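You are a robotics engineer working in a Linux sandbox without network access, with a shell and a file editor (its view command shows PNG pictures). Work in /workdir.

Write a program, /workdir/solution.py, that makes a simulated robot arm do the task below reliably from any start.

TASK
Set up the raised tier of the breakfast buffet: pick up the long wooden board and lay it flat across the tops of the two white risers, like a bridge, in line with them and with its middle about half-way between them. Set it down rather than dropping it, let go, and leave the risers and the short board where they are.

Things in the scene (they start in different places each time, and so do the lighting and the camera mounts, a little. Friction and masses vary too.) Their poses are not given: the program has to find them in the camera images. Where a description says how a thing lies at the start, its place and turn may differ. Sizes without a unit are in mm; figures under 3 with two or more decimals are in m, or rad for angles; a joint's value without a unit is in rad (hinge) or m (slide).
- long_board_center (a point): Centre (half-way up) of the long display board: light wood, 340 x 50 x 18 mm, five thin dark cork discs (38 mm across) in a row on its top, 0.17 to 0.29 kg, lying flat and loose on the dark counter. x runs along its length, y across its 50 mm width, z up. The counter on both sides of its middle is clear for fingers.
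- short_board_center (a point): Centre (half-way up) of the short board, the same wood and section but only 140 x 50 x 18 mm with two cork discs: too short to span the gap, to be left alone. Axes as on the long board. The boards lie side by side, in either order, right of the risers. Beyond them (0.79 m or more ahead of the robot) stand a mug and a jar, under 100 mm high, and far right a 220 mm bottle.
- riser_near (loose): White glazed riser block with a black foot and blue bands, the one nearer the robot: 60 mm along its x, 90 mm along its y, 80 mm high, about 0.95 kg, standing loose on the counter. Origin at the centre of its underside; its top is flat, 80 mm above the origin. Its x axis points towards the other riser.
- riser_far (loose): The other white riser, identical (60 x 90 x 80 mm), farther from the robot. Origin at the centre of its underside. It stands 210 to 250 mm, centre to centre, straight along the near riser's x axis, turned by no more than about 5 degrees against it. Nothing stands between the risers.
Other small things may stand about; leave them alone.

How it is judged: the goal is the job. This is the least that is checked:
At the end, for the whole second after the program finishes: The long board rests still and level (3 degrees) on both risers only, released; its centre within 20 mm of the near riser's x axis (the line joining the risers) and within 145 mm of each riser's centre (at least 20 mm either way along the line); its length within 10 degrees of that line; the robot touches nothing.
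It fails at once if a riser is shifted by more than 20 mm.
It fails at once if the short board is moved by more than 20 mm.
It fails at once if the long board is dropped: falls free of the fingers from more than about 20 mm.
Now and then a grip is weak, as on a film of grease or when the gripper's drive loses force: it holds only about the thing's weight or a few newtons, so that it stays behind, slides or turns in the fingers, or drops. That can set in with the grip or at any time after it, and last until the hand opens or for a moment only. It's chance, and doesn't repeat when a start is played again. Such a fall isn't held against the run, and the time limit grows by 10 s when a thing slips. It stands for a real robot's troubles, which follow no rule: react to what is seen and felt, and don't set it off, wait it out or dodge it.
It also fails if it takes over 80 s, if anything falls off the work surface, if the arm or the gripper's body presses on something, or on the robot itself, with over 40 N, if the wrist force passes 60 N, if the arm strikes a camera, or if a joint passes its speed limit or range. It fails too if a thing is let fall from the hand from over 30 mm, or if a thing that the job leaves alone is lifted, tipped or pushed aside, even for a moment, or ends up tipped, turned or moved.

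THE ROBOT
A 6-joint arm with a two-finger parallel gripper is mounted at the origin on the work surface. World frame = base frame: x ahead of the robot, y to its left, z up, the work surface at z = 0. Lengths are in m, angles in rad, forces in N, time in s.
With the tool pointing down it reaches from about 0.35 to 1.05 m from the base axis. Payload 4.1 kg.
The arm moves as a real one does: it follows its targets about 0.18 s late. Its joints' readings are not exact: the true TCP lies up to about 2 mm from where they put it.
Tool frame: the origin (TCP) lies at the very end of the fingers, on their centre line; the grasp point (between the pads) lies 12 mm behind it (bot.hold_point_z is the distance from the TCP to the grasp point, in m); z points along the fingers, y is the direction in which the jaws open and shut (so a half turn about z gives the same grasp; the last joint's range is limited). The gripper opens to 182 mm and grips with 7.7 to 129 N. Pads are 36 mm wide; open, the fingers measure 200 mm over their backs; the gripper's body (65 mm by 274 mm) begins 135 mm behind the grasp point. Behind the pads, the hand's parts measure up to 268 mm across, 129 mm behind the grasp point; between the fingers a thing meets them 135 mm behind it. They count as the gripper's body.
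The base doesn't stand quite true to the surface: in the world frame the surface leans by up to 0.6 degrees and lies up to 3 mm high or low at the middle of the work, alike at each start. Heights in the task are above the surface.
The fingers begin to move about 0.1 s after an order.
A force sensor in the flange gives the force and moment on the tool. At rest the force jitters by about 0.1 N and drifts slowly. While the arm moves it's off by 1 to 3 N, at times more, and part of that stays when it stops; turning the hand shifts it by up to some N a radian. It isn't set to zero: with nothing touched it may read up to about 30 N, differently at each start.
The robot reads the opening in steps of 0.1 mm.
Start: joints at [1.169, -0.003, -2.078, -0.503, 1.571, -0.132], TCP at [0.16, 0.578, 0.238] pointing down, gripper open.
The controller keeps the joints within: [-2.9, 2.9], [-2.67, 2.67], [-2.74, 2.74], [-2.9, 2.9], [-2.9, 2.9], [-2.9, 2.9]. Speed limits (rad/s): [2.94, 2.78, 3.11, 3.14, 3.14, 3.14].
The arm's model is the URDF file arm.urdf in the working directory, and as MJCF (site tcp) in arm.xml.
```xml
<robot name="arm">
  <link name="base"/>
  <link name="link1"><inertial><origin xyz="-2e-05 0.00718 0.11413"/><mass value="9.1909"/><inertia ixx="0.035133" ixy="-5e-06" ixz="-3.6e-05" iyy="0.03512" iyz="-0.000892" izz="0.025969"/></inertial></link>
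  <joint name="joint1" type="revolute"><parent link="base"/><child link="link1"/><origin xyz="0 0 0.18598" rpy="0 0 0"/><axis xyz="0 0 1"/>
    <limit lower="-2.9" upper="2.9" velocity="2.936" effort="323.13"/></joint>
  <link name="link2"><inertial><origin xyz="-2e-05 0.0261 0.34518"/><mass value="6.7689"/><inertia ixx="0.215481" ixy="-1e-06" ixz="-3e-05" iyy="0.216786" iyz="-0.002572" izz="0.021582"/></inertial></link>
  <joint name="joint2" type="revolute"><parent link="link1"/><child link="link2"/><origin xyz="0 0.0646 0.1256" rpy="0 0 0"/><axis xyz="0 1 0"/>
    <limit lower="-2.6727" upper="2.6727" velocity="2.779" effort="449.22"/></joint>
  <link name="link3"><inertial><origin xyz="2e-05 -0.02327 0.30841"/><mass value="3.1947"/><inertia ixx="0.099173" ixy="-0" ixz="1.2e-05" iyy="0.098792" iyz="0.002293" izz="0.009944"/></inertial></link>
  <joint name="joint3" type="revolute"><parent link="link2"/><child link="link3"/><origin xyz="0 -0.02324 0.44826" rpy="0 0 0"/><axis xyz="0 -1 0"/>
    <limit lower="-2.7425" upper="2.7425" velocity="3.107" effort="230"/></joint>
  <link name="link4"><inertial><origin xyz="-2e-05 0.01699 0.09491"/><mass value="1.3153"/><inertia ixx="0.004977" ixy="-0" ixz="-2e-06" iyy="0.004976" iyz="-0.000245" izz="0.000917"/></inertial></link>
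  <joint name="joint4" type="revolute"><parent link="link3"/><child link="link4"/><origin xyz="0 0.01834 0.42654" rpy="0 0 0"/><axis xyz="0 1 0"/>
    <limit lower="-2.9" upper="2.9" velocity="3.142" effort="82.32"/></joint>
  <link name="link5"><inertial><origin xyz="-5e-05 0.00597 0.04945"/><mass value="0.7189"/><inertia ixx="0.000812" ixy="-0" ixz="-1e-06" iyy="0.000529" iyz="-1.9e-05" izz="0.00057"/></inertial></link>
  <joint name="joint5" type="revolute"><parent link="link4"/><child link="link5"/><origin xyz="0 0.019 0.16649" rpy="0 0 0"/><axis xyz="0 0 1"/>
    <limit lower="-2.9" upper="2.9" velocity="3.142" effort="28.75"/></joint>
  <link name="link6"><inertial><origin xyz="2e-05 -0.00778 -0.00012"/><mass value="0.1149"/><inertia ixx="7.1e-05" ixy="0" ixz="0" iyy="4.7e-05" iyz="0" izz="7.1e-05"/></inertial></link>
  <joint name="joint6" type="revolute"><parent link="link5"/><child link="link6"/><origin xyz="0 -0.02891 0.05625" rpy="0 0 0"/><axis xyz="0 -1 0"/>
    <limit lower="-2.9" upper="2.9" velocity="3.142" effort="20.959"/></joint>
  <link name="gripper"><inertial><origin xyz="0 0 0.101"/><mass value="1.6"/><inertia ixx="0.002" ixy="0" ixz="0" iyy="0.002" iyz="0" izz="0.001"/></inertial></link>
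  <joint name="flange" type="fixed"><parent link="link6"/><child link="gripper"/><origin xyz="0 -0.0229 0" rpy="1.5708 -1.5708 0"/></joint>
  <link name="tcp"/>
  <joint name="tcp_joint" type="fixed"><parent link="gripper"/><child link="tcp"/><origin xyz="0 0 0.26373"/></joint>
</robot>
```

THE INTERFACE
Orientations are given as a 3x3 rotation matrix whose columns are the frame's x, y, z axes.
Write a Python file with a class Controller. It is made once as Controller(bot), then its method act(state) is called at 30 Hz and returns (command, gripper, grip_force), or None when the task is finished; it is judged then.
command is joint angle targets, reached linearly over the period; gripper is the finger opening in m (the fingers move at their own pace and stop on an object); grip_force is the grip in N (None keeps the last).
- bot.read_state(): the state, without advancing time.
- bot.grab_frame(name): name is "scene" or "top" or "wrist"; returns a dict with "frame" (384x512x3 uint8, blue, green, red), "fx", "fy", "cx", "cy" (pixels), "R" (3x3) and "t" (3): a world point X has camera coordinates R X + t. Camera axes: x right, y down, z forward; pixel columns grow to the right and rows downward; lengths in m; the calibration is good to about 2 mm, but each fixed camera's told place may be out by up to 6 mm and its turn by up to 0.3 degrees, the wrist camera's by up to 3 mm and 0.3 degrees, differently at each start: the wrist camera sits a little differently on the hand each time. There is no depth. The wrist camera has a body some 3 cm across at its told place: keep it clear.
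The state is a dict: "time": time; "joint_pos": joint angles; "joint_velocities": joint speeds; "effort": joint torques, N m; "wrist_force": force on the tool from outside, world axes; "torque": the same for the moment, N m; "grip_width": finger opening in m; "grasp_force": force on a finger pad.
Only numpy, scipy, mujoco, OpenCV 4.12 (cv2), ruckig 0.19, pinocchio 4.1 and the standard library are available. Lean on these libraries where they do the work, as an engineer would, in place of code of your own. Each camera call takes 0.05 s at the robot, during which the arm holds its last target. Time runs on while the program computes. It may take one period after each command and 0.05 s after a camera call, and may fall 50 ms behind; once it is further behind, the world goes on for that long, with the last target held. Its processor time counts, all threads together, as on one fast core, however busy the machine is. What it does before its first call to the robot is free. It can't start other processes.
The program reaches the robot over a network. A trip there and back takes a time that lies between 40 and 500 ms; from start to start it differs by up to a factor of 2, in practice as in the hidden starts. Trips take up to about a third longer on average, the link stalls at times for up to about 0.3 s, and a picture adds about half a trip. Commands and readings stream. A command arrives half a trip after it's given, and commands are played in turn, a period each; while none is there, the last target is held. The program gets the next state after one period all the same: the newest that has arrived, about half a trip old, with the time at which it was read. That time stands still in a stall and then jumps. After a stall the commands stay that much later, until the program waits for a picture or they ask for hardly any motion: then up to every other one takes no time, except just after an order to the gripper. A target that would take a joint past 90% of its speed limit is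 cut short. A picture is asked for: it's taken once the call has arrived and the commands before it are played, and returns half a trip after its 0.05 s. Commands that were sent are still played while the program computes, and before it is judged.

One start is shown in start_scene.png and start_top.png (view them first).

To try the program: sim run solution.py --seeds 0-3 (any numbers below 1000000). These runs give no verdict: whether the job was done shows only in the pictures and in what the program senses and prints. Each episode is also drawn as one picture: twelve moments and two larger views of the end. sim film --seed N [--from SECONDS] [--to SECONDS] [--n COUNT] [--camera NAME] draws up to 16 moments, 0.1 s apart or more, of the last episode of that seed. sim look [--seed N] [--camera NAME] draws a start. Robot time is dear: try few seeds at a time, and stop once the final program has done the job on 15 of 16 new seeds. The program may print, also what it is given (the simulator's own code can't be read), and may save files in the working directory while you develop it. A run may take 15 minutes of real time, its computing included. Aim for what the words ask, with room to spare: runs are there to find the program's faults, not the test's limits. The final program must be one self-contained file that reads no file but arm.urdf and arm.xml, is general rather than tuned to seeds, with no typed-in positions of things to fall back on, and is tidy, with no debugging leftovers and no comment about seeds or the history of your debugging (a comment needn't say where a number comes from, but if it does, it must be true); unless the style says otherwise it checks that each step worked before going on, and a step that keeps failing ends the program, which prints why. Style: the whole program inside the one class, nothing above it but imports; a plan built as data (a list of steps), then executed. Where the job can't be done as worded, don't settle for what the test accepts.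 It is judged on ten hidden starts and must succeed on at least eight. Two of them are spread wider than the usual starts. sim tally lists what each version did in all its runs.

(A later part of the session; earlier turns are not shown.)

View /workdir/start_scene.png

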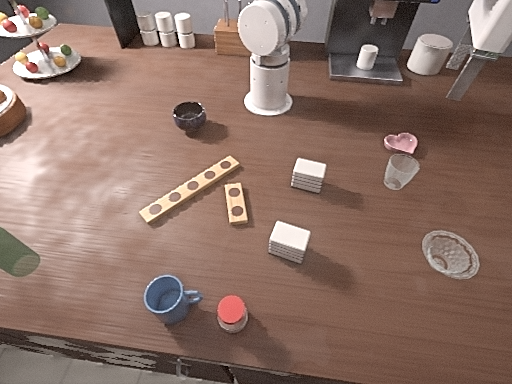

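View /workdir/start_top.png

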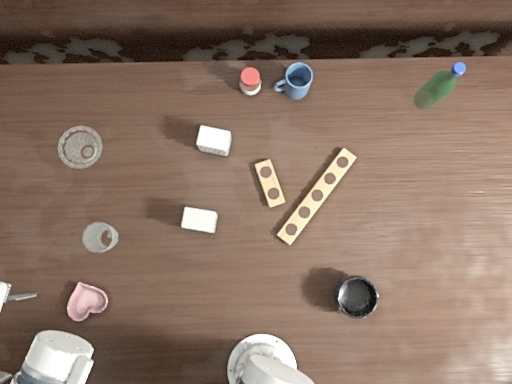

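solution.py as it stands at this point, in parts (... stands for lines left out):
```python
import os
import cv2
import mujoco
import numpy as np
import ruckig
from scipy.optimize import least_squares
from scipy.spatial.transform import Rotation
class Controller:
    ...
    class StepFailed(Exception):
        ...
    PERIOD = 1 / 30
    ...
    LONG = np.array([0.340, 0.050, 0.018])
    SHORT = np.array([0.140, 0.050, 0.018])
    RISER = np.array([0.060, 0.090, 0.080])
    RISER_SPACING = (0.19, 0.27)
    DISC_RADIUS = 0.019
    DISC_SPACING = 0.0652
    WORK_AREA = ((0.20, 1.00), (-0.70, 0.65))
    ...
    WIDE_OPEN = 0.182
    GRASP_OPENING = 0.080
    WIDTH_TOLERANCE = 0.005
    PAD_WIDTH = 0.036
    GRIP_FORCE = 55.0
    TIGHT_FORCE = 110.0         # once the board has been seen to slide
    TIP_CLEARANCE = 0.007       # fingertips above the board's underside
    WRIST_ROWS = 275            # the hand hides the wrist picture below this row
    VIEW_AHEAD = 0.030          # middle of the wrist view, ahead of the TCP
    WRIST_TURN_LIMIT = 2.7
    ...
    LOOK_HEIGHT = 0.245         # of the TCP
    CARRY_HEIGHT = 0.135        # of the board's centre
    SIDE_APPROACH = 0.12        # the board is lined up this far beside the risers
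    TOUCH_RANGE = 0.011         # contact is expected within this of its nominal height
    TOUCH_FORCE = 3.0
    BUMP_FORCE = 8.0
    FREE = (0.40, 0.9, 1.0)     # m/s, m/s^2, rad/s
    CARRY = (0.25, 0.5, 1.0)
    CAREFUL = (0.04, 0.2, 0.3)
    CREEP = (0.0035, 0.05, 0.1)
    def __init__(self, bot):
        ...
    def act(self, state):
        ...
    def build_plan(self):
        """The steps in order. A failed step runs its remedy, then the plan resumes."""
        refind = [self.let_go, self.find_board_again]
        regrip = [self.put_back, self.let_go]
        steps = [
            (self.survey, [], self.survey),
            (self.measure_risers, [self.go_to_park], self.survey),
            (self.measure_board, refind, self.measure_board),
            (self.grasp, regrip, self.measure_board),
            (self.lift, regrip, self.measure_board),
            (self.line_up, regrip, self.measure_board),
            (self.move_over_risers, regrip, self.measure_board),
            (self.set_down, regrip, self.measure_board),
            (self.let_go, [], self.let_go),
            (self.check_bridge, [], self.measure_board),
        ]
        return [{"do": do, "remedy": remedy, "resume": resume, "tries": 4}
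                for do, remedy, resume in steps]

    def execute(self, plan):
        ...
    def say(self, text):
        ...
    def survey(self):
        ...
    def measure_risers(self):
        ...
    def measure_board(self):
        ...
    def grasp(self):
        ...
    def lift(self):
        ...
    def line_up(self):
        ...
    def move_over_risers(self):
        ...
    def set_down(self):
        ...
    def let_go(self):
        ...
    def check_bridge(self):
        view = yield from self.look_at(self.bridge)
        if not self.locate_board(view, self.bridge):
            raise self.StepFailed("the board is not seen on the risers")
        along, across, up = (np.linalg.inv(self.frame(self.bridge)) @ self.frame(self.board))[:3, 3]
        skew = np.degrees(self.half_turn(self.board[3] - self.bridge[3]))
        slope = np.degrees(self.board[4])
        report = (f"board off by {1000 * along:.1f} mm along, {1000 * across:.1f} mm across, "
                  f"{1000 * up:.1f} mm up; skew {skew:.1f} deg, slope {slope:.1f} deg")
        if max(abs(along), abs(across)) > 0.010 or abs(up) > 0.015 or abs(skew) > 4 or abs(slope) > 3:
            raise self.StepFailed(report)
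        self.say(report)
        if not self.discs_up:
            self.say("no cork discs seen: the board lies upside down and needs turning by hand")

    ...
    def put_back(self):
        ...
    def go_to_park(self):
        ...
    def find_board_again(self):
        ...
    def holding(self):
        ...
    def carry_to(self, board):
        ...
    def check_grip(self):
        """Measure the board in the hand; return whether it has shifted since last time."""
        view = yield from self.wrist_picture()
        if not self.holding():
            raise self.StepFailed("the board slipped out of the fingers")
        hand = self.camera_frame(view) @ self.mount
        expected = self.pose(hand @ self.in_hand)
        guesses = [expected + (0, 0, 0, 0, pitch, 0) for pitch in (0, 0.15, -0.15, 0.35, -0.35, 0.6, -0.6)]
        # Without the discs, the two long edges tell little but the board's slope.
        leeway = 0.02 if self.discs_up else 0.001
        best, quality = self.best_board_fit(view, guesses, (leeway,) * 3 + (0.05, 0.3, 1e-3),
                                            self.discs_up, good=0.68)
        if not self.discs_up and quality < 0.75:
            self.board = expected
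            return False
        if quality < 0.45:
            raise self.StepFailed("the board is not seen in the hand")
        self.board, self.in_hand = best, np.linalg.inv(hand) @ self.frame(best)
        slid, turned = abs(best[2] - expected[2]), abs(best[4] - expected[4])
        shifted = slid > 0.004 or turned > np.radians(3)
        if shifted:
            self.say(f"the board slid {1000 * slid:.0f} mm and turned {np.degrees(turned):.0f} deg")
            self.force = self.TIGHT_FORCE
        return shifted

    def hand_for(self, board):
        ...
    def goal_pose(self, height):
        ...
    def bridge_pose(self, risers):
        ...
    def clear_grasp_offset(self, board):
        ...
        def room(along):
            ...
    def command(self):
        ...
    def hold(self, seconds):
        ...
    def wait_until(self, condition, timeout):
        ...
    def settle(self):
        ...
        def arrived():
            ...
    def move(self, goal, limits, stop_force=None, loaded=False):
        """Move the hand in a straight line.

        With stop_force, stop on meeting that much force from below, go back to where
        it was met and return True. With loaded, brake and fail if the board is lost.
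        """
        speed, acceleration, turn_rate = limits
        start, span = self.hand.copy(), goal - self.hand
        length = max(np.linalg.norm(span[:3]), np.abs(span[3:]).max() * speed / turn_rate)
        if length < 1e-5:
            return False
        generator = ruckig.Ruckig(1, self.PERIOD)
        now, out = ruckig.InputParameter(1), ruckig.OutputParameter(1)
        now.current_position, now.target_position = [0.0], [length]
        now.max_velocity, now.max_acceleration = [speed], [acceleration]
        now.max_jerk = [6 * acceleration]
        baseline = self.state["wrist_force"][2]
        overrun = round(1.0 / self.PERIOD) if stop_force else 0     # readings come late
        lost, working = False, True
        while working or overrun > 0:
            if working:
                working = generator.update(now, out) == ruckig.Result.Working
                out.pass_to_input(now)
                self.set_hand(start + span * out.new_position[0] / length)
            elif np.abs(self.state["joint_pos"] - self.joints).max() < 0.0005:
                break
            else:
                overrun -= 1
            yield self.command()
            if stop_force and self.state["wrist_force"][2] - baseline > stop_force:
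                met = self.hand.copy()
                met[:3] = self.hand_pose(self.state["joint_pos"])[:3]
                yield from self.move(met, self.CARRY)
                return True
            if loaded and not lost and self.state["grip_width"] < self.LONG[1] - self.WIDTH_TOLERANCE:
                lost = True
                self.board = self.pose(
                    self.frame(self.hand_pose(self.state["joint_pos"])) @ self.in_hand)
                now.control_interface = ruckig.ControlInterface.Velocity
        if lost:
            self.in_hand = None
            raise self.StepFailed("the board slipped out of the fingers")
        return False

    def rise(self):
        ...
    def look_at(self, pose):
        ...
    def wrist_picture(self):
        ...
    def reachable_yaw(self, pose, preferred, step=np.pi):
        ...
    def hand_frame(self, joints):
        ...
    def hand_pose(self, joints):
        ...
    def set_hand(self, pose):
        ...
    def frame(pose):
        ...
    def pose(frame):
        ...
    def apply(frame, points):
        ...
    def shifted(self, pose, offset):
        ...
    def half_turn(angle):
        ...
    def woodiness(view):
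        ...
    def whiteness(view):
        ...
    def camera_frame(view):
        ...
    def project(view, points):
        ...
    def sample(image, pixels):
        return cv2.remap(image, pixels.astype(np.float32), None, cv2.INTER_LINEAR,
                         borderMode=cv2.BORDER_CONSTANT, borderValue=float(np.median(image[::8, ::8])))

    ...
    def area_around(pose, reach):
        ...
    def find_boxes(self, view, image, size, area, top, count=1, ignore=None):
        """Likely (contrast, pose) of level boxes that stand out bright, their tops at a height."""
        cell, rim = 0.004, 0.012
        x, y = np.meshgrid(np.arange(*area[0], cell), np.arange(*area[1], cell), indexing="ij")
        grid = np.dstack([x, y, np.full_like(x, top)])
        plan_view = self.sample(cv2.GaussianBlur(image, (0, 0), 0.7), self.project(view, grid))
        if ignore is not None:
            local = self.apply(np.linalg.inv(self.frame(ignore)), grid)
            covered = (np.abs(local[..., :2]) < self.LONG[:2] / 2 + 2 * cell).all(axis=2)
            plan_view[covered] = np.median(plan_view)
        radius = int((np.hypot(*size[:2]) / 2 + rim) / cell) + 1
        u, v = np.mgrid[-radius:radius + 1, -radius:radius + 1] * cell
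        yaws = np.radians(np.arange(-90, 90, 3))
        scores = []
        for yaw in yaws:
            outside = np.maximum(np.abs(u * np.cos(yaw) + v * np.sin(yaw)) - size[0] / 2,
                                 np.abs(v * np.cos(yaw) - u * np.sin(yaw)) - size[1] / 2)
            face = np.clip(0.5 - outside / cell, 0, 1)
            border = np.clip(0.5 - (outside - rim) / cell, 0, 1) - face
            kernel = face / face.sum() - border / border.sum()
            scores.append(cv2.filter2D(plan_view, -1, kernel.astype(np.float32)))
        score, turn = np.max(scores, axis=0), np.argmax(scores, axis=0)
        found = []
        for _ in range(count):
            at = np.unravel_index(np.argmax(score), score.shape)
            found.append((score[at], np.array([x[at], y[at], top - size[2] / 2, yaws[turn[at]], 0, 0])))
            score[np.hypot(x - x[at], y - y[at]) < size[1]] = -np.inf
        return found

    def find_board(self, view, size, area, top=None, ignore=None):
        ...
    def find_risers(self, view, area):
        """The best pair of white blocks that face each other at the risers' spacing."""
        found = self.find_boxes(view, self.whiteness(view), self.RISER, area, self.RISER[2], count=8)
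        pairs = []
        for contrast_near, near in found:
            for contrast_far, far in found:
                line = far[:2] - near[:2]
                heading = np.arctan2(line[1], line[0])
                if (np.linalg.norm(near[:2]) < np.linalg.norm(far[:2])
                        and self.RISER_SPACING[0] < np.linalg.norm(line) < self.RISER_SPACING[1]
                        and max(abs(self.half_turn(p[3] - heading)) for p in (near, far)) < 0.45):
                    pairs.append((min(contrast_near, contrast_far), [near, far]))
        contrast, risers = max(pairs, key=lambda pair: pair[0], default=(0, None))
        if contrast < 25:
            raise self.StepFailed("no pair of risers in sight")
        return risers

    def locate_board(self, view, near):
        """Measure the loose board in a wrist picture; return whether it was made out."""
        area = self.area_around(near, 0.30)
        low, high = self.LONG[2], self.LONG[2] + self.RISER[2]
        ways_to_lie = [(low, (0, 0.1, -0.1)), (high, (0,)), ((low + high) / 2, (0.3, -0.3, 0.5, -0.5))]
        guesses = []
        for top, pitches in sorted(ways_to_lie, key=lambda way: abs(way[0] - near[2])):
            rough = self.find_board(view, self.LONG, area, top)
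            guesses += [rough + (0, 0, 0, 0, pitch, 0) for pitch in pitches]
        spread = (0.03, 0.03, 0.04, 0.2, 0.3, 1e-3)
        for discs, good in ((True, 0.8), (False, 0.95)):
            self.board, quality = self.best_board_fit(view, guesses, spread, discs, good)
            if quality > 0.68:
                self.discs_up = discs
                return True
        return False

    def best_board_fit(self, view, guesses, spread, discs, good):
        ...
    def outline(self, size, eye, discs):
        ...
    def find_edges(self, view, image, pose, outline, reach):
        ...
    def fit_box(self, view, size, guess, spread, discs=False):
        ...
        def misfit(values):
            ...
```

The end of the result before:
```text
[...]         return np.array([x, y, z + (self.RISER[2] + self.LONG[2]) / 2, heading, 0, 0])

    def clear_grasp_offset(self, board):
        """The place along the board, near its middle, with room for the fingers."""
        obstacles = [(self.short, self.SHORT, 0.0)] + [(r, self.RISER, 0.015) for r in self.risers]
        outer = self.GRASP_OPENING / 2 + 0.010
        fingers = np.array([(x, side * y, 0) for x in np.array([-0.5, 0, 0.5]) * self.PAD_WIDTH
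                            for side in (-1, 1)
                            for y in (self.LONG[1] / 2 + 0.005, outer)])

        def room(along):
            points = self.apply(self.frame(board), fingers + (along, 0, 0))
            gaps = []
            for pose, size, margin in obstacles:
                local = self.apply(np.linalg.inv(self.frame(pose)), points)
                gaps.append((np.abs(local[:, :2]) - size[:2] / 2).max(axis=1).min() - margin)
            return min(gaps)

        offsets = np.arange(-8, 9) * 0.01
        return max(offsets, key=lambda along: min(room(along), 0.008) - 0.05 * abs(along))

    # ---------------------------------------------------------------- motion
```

```bash
cd /workdir; mkdir -p looks; for s in 12 $(seq 100 159); do p=$(sim look --seed $s --camera top | awk '{print $2}'); mv $p looks/$s.png; done; cat > bt.py <<'E'
import pickle,glob,cv2,numpy as np
from solution import Controller
np.set_printoptions(suppress=True,precision=3,linewidth=200)
c=Controller(None)
v0=pickle.load(open(sorted(glob.glob('d/p*.pkl'))[0],'rb'))['top']
v0['t']=-v0['R']@np.array([.32,.025,1.188])
rows=[]
for f in sorted(glob.glob('looks/*.png')):
    v=dict(v0); v['frame']=cv2.imread(f)
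    try:
        r=c.find_risers(v,c.WORK_AREA); b=c.find_board(v,c.LONG,c.WORK_AREA); s=c.find_board(v,c.SHORT,c.WORK_AREA,ignore=b)
    except Exception as e: print(f,e); continue
    B,G,R=cv2.split(v['frame'].astype('f4')); m=((G-np.maximum(R,B))>4); m[:80]=0; m[:,:330]=0
    n,l,st,_=cv2.connectedComponentsWithStats(m.astype('u1'));k=1+st[1:,4].argmax()
    yy,xx=np.nonzero(l==k); C=c.camera_frame(v); d=np.c_[(xx-v['cx'])/v['fx'],(yy-v['cy'])/v['fy'],np.ones(len(xx))]@C[:3,:3].T
    P=(-C[2,3]/d[:,2:]*d)[:,:2]; p=P[np.linalg.norm(P,axis=1).argmin()]; u=P.mean(0)/np.linalg.norm(P.mean(0)); p=C[:2,3]+u*(np.linalg.norm(p)+.033)
    loc=c.apply(np.linalg.inv(c.frame(b)),[*p,0])[:2]
    c.short,c.risers=s,r
    rows.append((np.linalg.norm(loc),f,st[k,4],p,loc,b[[0,1,3]],c.bridge_pose(r)[[0,1,3]],c.clear_grasp_offset(b)))
rows.sort(key=lambda r:r[0])
for r in rows[:14]: print(*r)
print(len(rows),[r[-1] for r in rows if r[-1]],min(r[2] for r in rows))
for k in (3,5,6): A=np.array([r[k] for r in rows]); print(A.min(0),A.max(0))
ims=[cv2.imread(r[1]) for r in rows[:6]]
cv2.imwrite('m.png',np.vstack([np.hstack(ims[:3]),np.hstack(ims[3:])]))
E
python3 bt.py
```

View /workdir/m.png

```text
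0.2052021017744373 looks/12.png 927 [ 0.713 -0.556] [ 0.016 -0.205] [ 0.58  -0.4    0.628] [ 0.592  0.038 -0.089] 0.0
0.2911954995836971 looks/151.png 689 [ 0.684 -0.656] [ 0.15 -0.25] [ 0.604 -0.376 -0.262] [ 0.512  0.276 -0.142] 0.0
0.3012808615358428 looks/128.png 589 [ 0.782 -0.648] [0.301 0.016] [ 0.58  -0.424 -0.89 ] [ 0.532  0.194 -0.22 ] 0.0
0.3136996783825768 looks/144.png 629 [ 0.778 -0.619] [-0.136 -0.282] [ 0.52  -0.44   1.414] [ 0.516  0.174 -0.245] 0.0
0.33406132793167154 looks/141.png 631 [ 0.802 -0.67 ] [0.321 0.094] [ 0.644 -0.376 -1.361] [ 0.452  0.118 -0.538] 0.0
0.3352034982513591 looks/110.png 642 [ 0.775 -0.633] [ 0.297 -0.155] [ 0.58  -0.36  -0.471] [ 0.594  0.09  -0.593] 0.0
0.3531715995964061 looks/124.png 764 [ 0.703 -0.64 ] [ 0.305 -0.178] [ 0.596 -0.304 -0.733] [ 0.52   0.148 -0.071] 0.0
0.3538101826216427 looks/148.png 723 [ 0.716 -0.695] [ 0.353 -0.022] [ 0.592 -0.364 -1.152] [0.368 0.326 0.35 ] 0.0
0.35434953357834637 looks/147.png 617 [ 0.742 -0.634] [ 0.244 -0.257] [ 0.472 -0.404  0.105] [ 0.532  0.12  -0.758] 0.0
0.37824421239505795 looks/114.png 777 [ 0.757 -0.728] [-0.096 -0.366] [ 0.584 -0.392  0.733] [ 0.602  0.068 -0.618] 0.0
0.39004281096222915 looks/129.png 450 [ 0.821 -0.645] [ 0.144 -0.362] [ 0.528 -0.388  0.471] [0.462 0.218 0.191] 0.0
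0.3908417283680605 looks/132.png 683 [ 0.773 -0.662] [ 0.216 -0.325] [ 0.54  -0.348  0.052] [ 0.484  0.276 -0.064] 0.0
0.39320287360584877 looks/109.png 855 [ 0.764 -0.678] [-0.314 -0.237] [ 0.544 -0.352  1.518] [0.554 0.174 0.31 ] 0.0
0.4038558843535561 looks/123.png 819 [ 0.687 -0.632] [0.402 0.036] [ 0.588 -0.24  -1.414] [0.54  0.136 0.111] 0.0
61 [] 134
[ 0.684 -0.747] [ 0.877 -0.556]
[ 0.416 -0.476 -1.571] [0.652 0.028 1.518]
[ 0.368  0.038 -0.758] [0.602 0.336 0.48 ]
```

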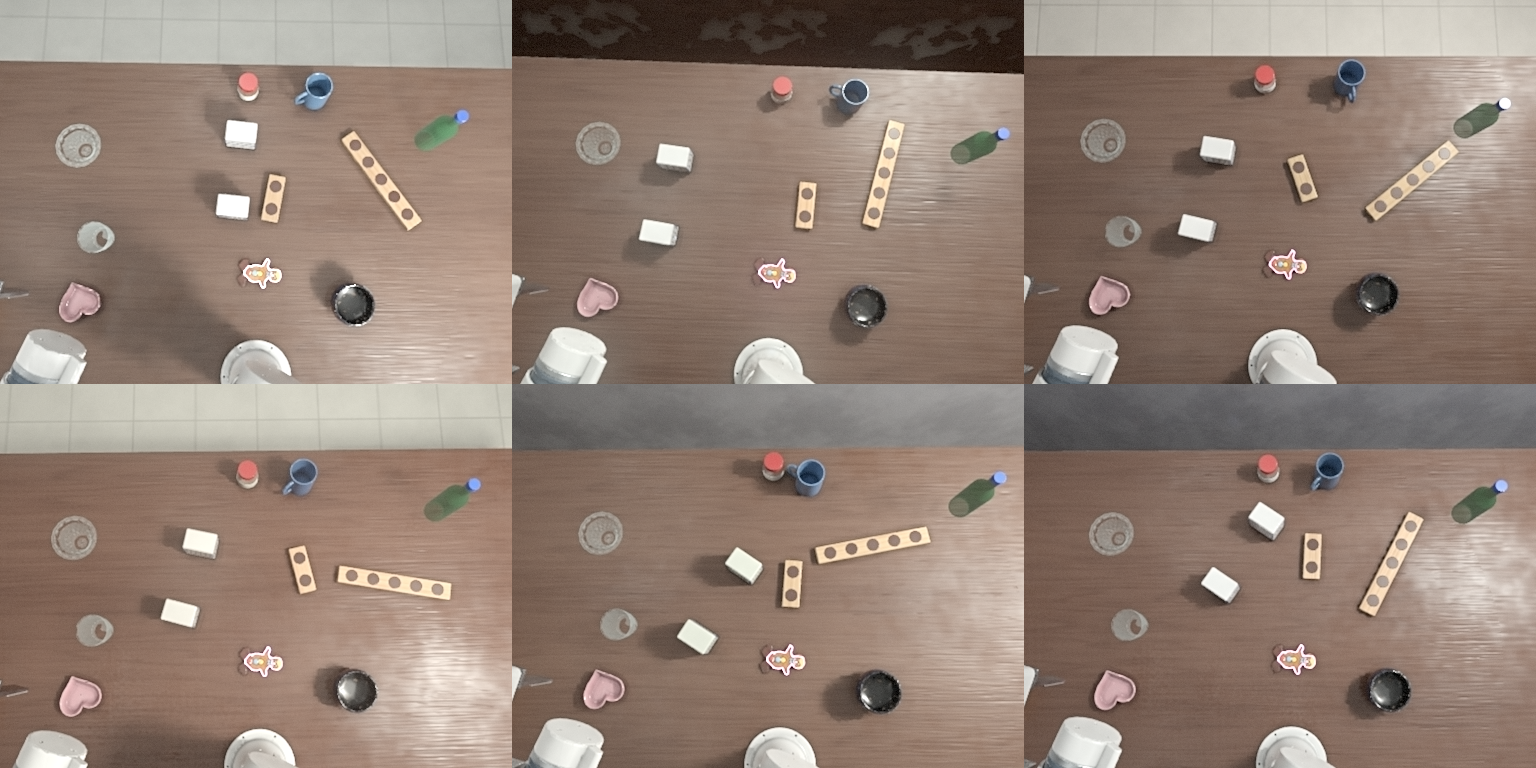

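```bash
cd /workdir; python3 - <<'E'
s=open('solution.py').read()
def rep(a,b,n=1):
    global s
    assert s.count(a)==n,(a,s.count(a))
    s=s.replace(a,b)
rep("slid, turned = abs(best[2] - expected[2]),","slid, turned = expected[2] - best[2],")
rep('''        if max(abs(along), abs(across)) > 0.010 or abs(up) > 0.015 or abs(skew) > 4 or abs(slope) > 3:''',
'''        if np.any(np.abs([along, across, up, skew, slope]) > (0.010, 0.010, 0.015, 4, 3)):''')
rep('''        guesses = [expected + (0, 0, 0, 0, pitch, 0) for pitch in (0, 0.15, -0.15, 0.35, -0.35, 0.6, -0.6)]''',
'''        guesses = [expected + (0, 0, 0, 0, pitch, 0)
                   for pitch in (0, 0.15, -0.15, 0.35, -0.35, 0.6, -0.6)]''')
rep('''            if loaded and not lost and self.state["grip_width"] < self.LONG[1] - self.WIDTH_TOLERANCE:''',
'''            jaws_empty = self.state["grip_width"] < self.LONG[1] - self.WIDTH_TOLERANCE
            if loaded and jaws_empty and not lost:''')
rep('''        return cv2.remap(image, pixels.astype(np.float32), None, cv2.INTER_LINEAR,
                         borderMode=cv2.BORDER_CONSTANT, borderValue=float(np.median(image[::8, ::8])))''',
'''        background = float(np.median(image[::8, ::8]))
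        return cv2.remap(image, pixels.astype(np.float32), None, cv2.INTER_LINEAR,
                         borderMode=cv2.BORDER_CONSTANT, borderValue=background)''')
rep('''            found.append((score[at], np.array([x[at], y[at], top - size[2] / 2, yaws[turn[at]], 0, 0])))''',
'''            pose = np.array([x[at], y[at], top - size[2] / 2, yaws[turn[at]], 0, 0])
            found.append((score[at], pose))''')
rep('''        found = self.find_boxes(view, self.whiteness(view), self.RISER, area, self.RISER[2], count=8)''',
'''        found = self.find_boxes(view, self.whiteness(view), self.RISER, area,
                                top=self.RISER[2], count=8)''')
rep('''        ways_to_lie = [(low, (0, 0.1, -0.1)), (high, (0,)), ((low + high) / 2, (0.3, -0.3, 0.5, -0.5))]''',
'''        ways_to_lie = [(low, (0, 0.1, -0.1)),                       # (top's height, pitches)
                       (high, (0,)),
                       ((low + high) / 2, (0.3, -0.3, 0.5, -0.5))]''')
rep('''            (self.survey, [], self.survey),''','''            # (step, remedy, where to resume)
            (self.survey, [], self.survey),''')
open('solution.py','w').write(s)
E
awk 'length>100' solution.py; md5sum solution.py; for s in 128 141 147 148; do sim run solution.py --seeds $s & done; wait; sim run solution.py --seeds 200-203
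```

```text
574477bdb364917cb40435c78463c791  solution.py
seed 148: ran (32.63 s, 1.15 s of it while the program computed)
  peaks (forces smoothed over 0.04 s; joint_speed as a share of its limit): {'wrist_N': 16.8, 'joint_speed': 0.3}
  printed:
    [ 30.9 s] board off by 2.3 mm along, -0.4 mm across, 0.5 mm up; skew -0.2 deg, slope 0.4 deg
    [ 30.9 s] done: the board bridges the risers
seed 141: ran (31.39 s, 1.12 s of it while the program computed)
  peaks (forces smoothed over 0.04 s; joint_speed as a share of its limit): {'wrist_N': 4.44, 'joint_speed': 0.25}
  printed:
    [ 29.6 s] board off by 0.5 mm along, -0.0 mm across, 2.3 mm up; skew -0.0 deg, slope 0.3 deg
    [ 29.6 s] done: the board bridges the risers
seed 147: ran (33.76 s, 1.23 s of it while the program computed)
  peaks (forces smoothed over 0.04 s; joint_speed as a share of its limit): {'wrist_N': 5.55, 'joint_speed': 0.46}
  printed:
    [ 32.0 s] board off by 0.2 mm along, 1.4 mm across, -1.4 mm up; skew 0.1 deg, slope 0.6 deg
    [ 32.0 s] done: the board bridges the risers
seed 128: ran (33.21 s, 1.18 s of it while the program computed)
  peaks (forces smoothed over 0.04 s; joint_speed as a share of its limit): {'wrist_N': 5.19, 'joint_speed': 0.27}
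  printed:
    [ 31.4 s] board off by 1.4 mm along, 0.1 mm across, 0.7 mm up; skew -0.1 deg, slope 0.2 deg
    [ 31.4 s] done: the board bridges the risers
seed 148 drawn, picture: /workdir/pics/film_33_148.png
1 run
seed 141 drawn, picture: /workdir/pics/film_31_141.png
1 run
seed 147 drawn, picture: /workdir/pics/film_32_147.png
1 run
seed 128 drawn, picture: /workdir/pics/film_34_128.png
1 run
seed 200: ran (30.2 s, 1.03 s of it while the program computed)
  peaks (forces smoothed over 0.04 s; joint_speed as a share of its limit): {'wrist_N': 12.59, 'joint_speed': 0.5}
  printed:
    [ 28.5 s] board off by 1.4 mm along, 0.1 mm across, -1.1 mm up; skew -0.1 deg, slope 0.2 deg
    [ 28.5 s] done: the board bridges the risers
seed 201: ran (32.62 s, 1.13 s of it while the program computed)
  peaks (forces smoothed over 0.04 s; joint_speed as a share of its limit): {'wrist_N': 19.6, 'joint_speed': 0.39}
  printed:
    [ 30.9 s] board off by 0.4 mm along, 0.6 mm across, 2.1 mm up; skew -0.2 deg, slope 0.3 deg
    [ 30.9 s] done: the board bridges the risers
seed 202: ran (30.75 s, 1.01 s of it while the program computed)
  peaks (forces smoothed over 0.04 s; joint_speed as a share of its limit): {'wrist_N': 5.86, 'joint_speed': 0.32}
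  printed:
    [ 29.1 s] board off by 1.0 mm along, -1.3 mm across, -1.5 mm up; skew -0.1 deg, slope 0.6 deg
    [ 29.1 s] done: the board bridges the risers
seed 203: ran (34.83 s, 1.03 s of it while the program computed)
  peaks (forces smoothed over 0.04 s; joint_speed as a share of its limit): {'wrist_N': 19.67, 'joint_speed': 0.38}
  printed:
    [ 33.0 s] board off by 3.0 mm along, 0.7 mm across, -2.3 mm up; skew -0.2 deg, slope -0.1 deg
    [ 33.0 s] done: the board bridges the risers
seed 200 drawn, picture: /workdir/pics/film_38_200.png
seed 201 drawn, picture: /workdir/pics/film_38_201.png
seed 202 drawn, picture: /workdir/pics/film_38_202.png
seed 203 drawn, picture: /workdir/pics/film_38_203.png
4 run
```

```bash
cd /workdir; sim run solution.py --seeds 204-211; python3 - <<'E'
import glob,cv2,numpy as np
S=[128,141,147,148]+list(range(200,212))
for name,ss in (('m.png',S[:8]),('m2.png',S[8:])):
    T=[]
    for s in ss:
        im=cv2.imread(glob.glob(f'pics/film_*_{s}.png')[0])
        t=np.hstack([im[:225,:300],im[450:675,900:],cv2.resize(im[675:,:600],(300,225),interpolation=cv2.INTER_AREA)])
        cv2.putText(t,str(s),(5,215),0,.7,(0,255,255),2);T.append(t)
    cv2.imwrite(name,np.vstack([np.hstack(T[i:i+2]) for i in range(0,8,2)]))
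E
```

View /workdir/m.png

View /workdir/m2.png

```text
seed 204: ran (33.38 s, 1.07 s of it while the program computed)
  peaks (forces smoothed over 0.04 s; joint_speed as a share of its limit): {'wrist_N': 13.15, 'joint_speed': 0.23}
  printed:
    [ 31.6 s] board off by 0.7 mm along, 1.1 mm across, 0.2 mm up; skew -0.1 deg, slope 0.4 deg
    [ 31.6 s] done: the board bridges the risers
seed 205: ran (30.22 s, 1.09 s of it while the program computed)
  peaks (forces smoothed over 0.04 s; joint_speed as a share of its limit): {'wrist_N': 11.94, 'joint_speed': 0.51}
  printed:
    [ 28.5 s] board off by 1.7 mm along, -0.1 mm across, 1.1 mm up; skew -0.0 deg, slope 0.4 deg
    [ 28.5 s] done: the board bridges the risers
seed 206: ran (30.98 s, 1.1 s of it while the program computed)
  peaks (forces smoothed over 0.04 s; joint_speed as a share of its limit): {'wrist_N': 12.14, 'joint_speed': 0.44}
  printed:
    [ 29.3 s] board off by 1.2 mm along, -1.1 mm across, -0.8 mm up; skew 0.0 deg, slope 0.5 deg
    [ 29.3 s] done: the board bridges the risers
seed 207: ran (31.43 s, 1.05 s of it while the program computed)
  peaks (forces smoothed over 0.04 s; joint_speed as a share of its limit): {'wrist_N': 9.55, 'joint_speed': 0.25}
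  printed:
    [ 29.7 s] board off by 0.6 mm along, 0.4 mm across, 1.3 mm up; skew -0.2 deg, slope -0.0 deg
    [ 29.7 s] done: the board bridges the risers
seed 208: ran (31.44 s, 1.0 s of it while the program computed)
  peaks (forces smoothed over 0.04 s; joint_speed as a share of its limit): {'wrist_N': 18.38, 'joint_speed': 0.47}
  printed:
    [ 29.7 s] board off by 2.9 mm along, -1.3 mm across, 1.9 mm up; skew -0.0 deg, slope 0.1 deg
    [ 29.7 s] done: the board bridges the risers
seed 209: ran (33.52 s, 1.04 s of it while the program computed)
  peaks (forces smoothed over 0.04 s; joint_speed as a share of its limit): {'wrist_N': 20.03, 'joint_speed': 0.41}
  printed:
    [ 31.7 s] board off by 3.5 mm along, 1.6 mm across, 1.2 mm up; skew -0.0 deg, slope 0.4 deg
    [ 31.7 s] done: the board bridges the risers
seed 210: ran (34.13 s, 1.2 s of it while the program computed)
  peaks (forces smoothed over 0.04 s; joint_speed as a share of its limit): {'wrist_N': 17.04, 'joint_speed': 0.56}
  printed:
    [ 32.4 s] board off by 2.2 mm along, -1.4 mm across, -0.9 mm up; skew 0.0 deg, slope 0.2 deg
    [ 32.4 s] done: the board bridges the risers
seed 211: ran (31.27 s, 1.04 s of it while the program computed)
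  peaks (forces smoothed over 0.04 s; joint_speed as a share of its limit): {'wrist_N': 3.95, 'joint_speed': 0.31}
  printed:
    [ 29.6 s] board off by 0.8 mm along, 0.1 mm across, -0.0 mm up; skew 0.0 deg, slope 0.6 deg
    [ 29.6 s] done: the board bridges the risers
seed 204 drawn, picture: /workdir/pics/film_46_204.png
seed 205 drawn, picture: /workdir/pics/film_46_205.png
seed 206 drawn, picture: /workdir/pics/film_46_206.png
seed 207 drawn, picture: /workdir/pics/film_46_207.png
seed 208 drawn, picture: /workdir/pics/film_46_208.png
seed 209 drawn, picture: /workdir/pics/film_46_209.png
seed 210 drawn, picture: /workdir/pics/film_46_210.png
seed 211 drawn, picture: /workdir/pics/film_46_211.png
8 run
```

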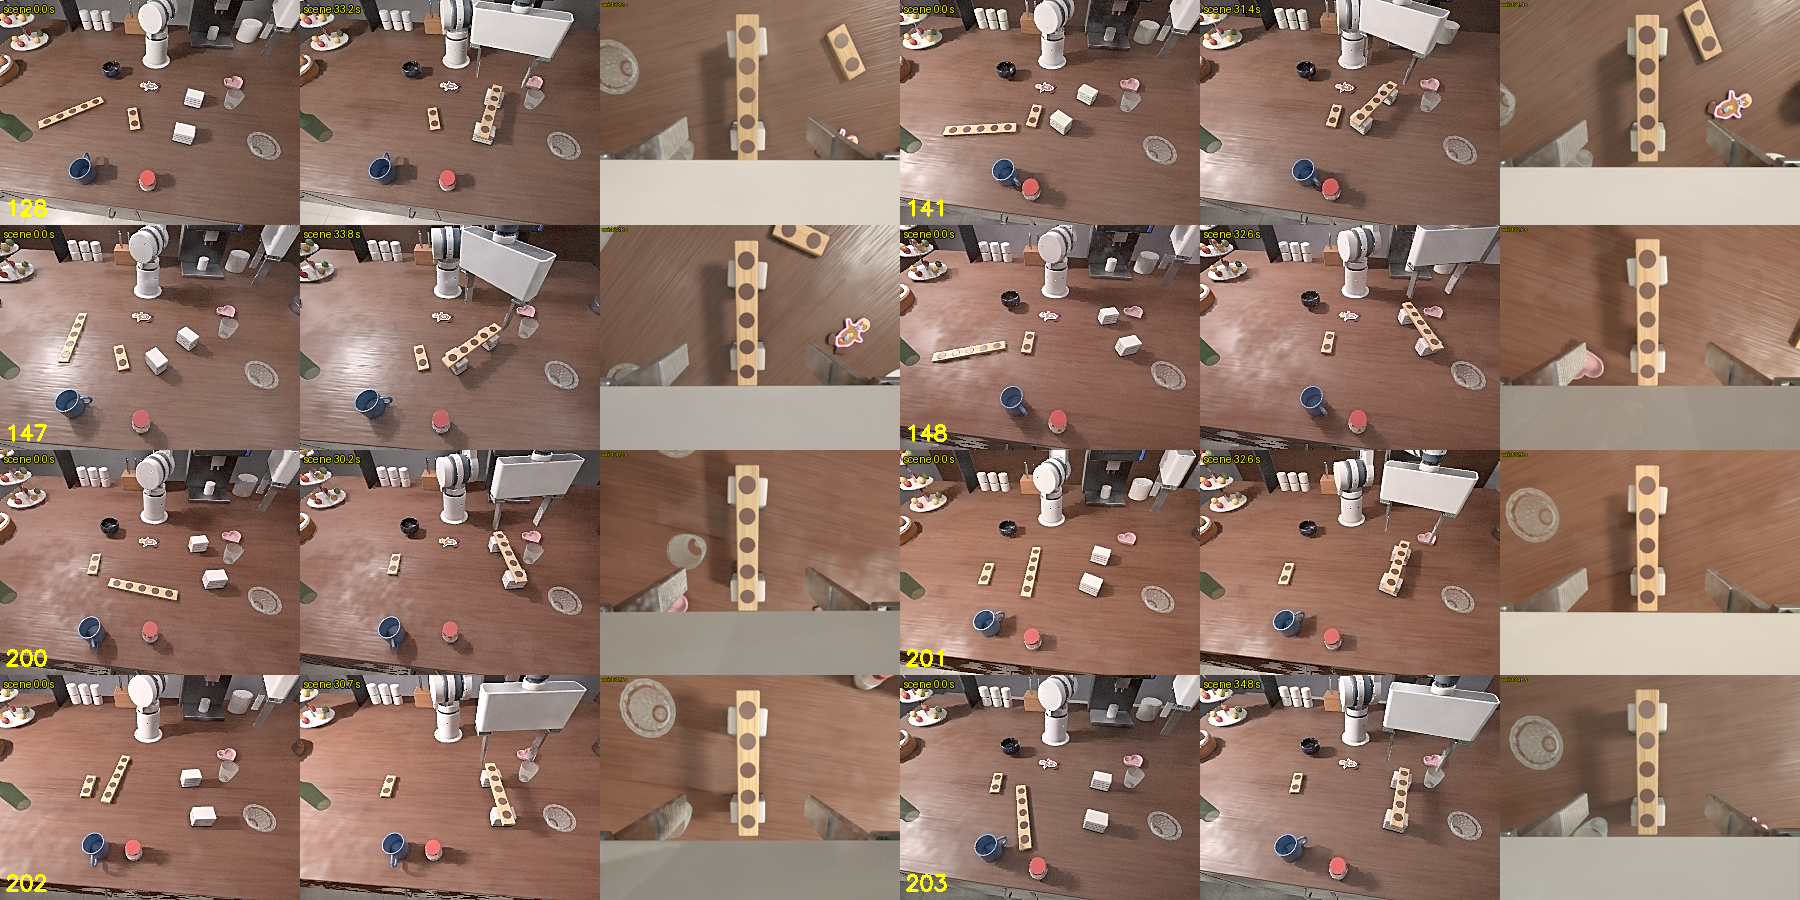

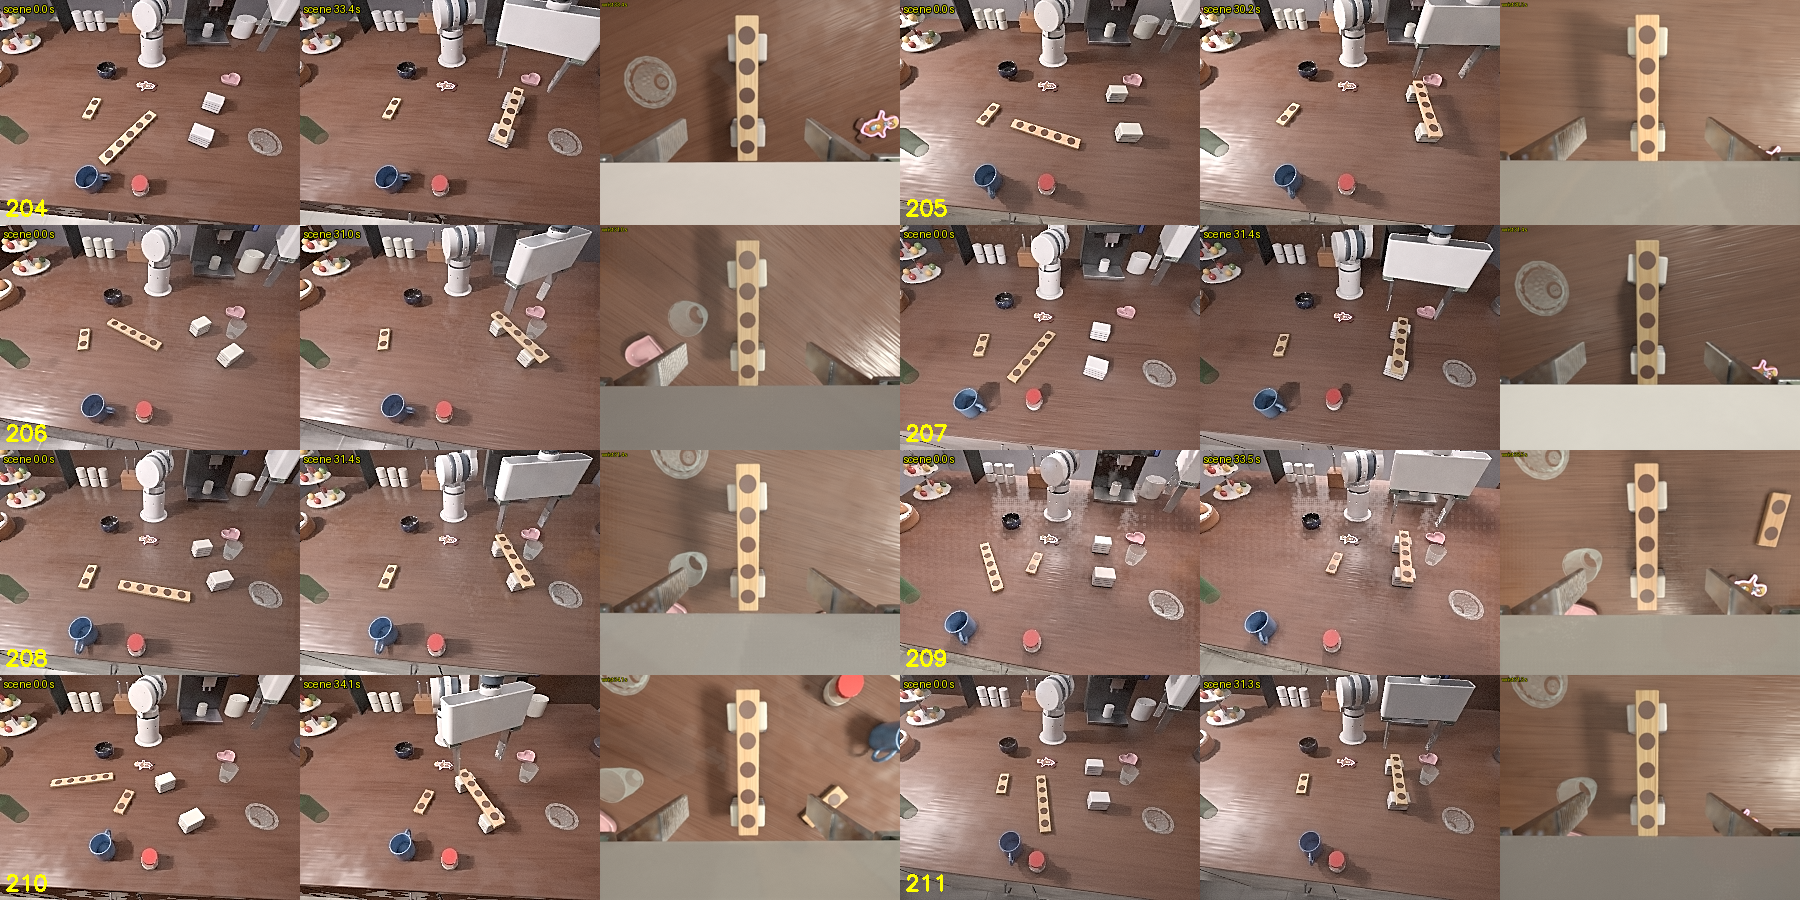

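```bash
cd /workdir; sim tally; rm -rf d looks __pycache__ dev*.py *_tail.py probe.py v.py t1.py t2.py cal.py c2.py refit.py show.py bt.py m.png m2.png; md5sum solution.py; ls
```

```text
version 1, probe.py: 6 runs, on seeds 0-5; peak wrist force 0 N, highest fall 0 mm, largest shift of a thing to be left alone 0 mm
version 2, dev.py: 1 runs, on seeds 1; peak wrist force 24 N, highest fall 0 mm, largest shift of a thing to be left alone 0 mm
version 3, dev.py: 6 runs, on seeds 7-12; peak wrist force 69 N, highest fall 0 mm, largest shift of a thing to be left alone 0 mm
version 4, dev.py: 6 runs, on seeds 10-15; peak wrist force 21 N, highest fall 0 mm, largest shift of a thing to be left alone 0 mm
version 5, dev2.py: 1 runs, on seeds 16; peak wrist force 28 N, highest fall 79 mm, largest shift of a thing to be left alone 2 mm
version 6, dev2.py: 4 runs, on seeds 17-20; peak wrist force 22 N, highest fall 104 mm, largest shift of a thing to be left alone 0 mm
version 7, dev2.py: 3 runs, on seeds 21-23; peak wrist force 57 N, highest fall 35 mm, largest shift of a thing to be left alone 1 mm
version 8, dev3.py: 1 runs, on seeds 24; peak wrist force 15 N, highest fall 0 mm, largest shift of a thing to be left alone 0 mm
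version 9, dev2.py: 2 runs, on seeds 22-23; peak wrist force 17 N, highest fall 37 mm, largest shift of a thing to be left alone 0 mm
version 10, solution.py as it stands: 16 runs, on seeds 128,141,147-148,200-211; peak wrist force 20 N, highest fall 0 mm, largest shift of a thing to be left alone 0 mm
574477bdb364917cb40435c78463c791  solution.py
arm.urdf
arm.xml
pics
solution.py
start_scene.png
start_top.png
```

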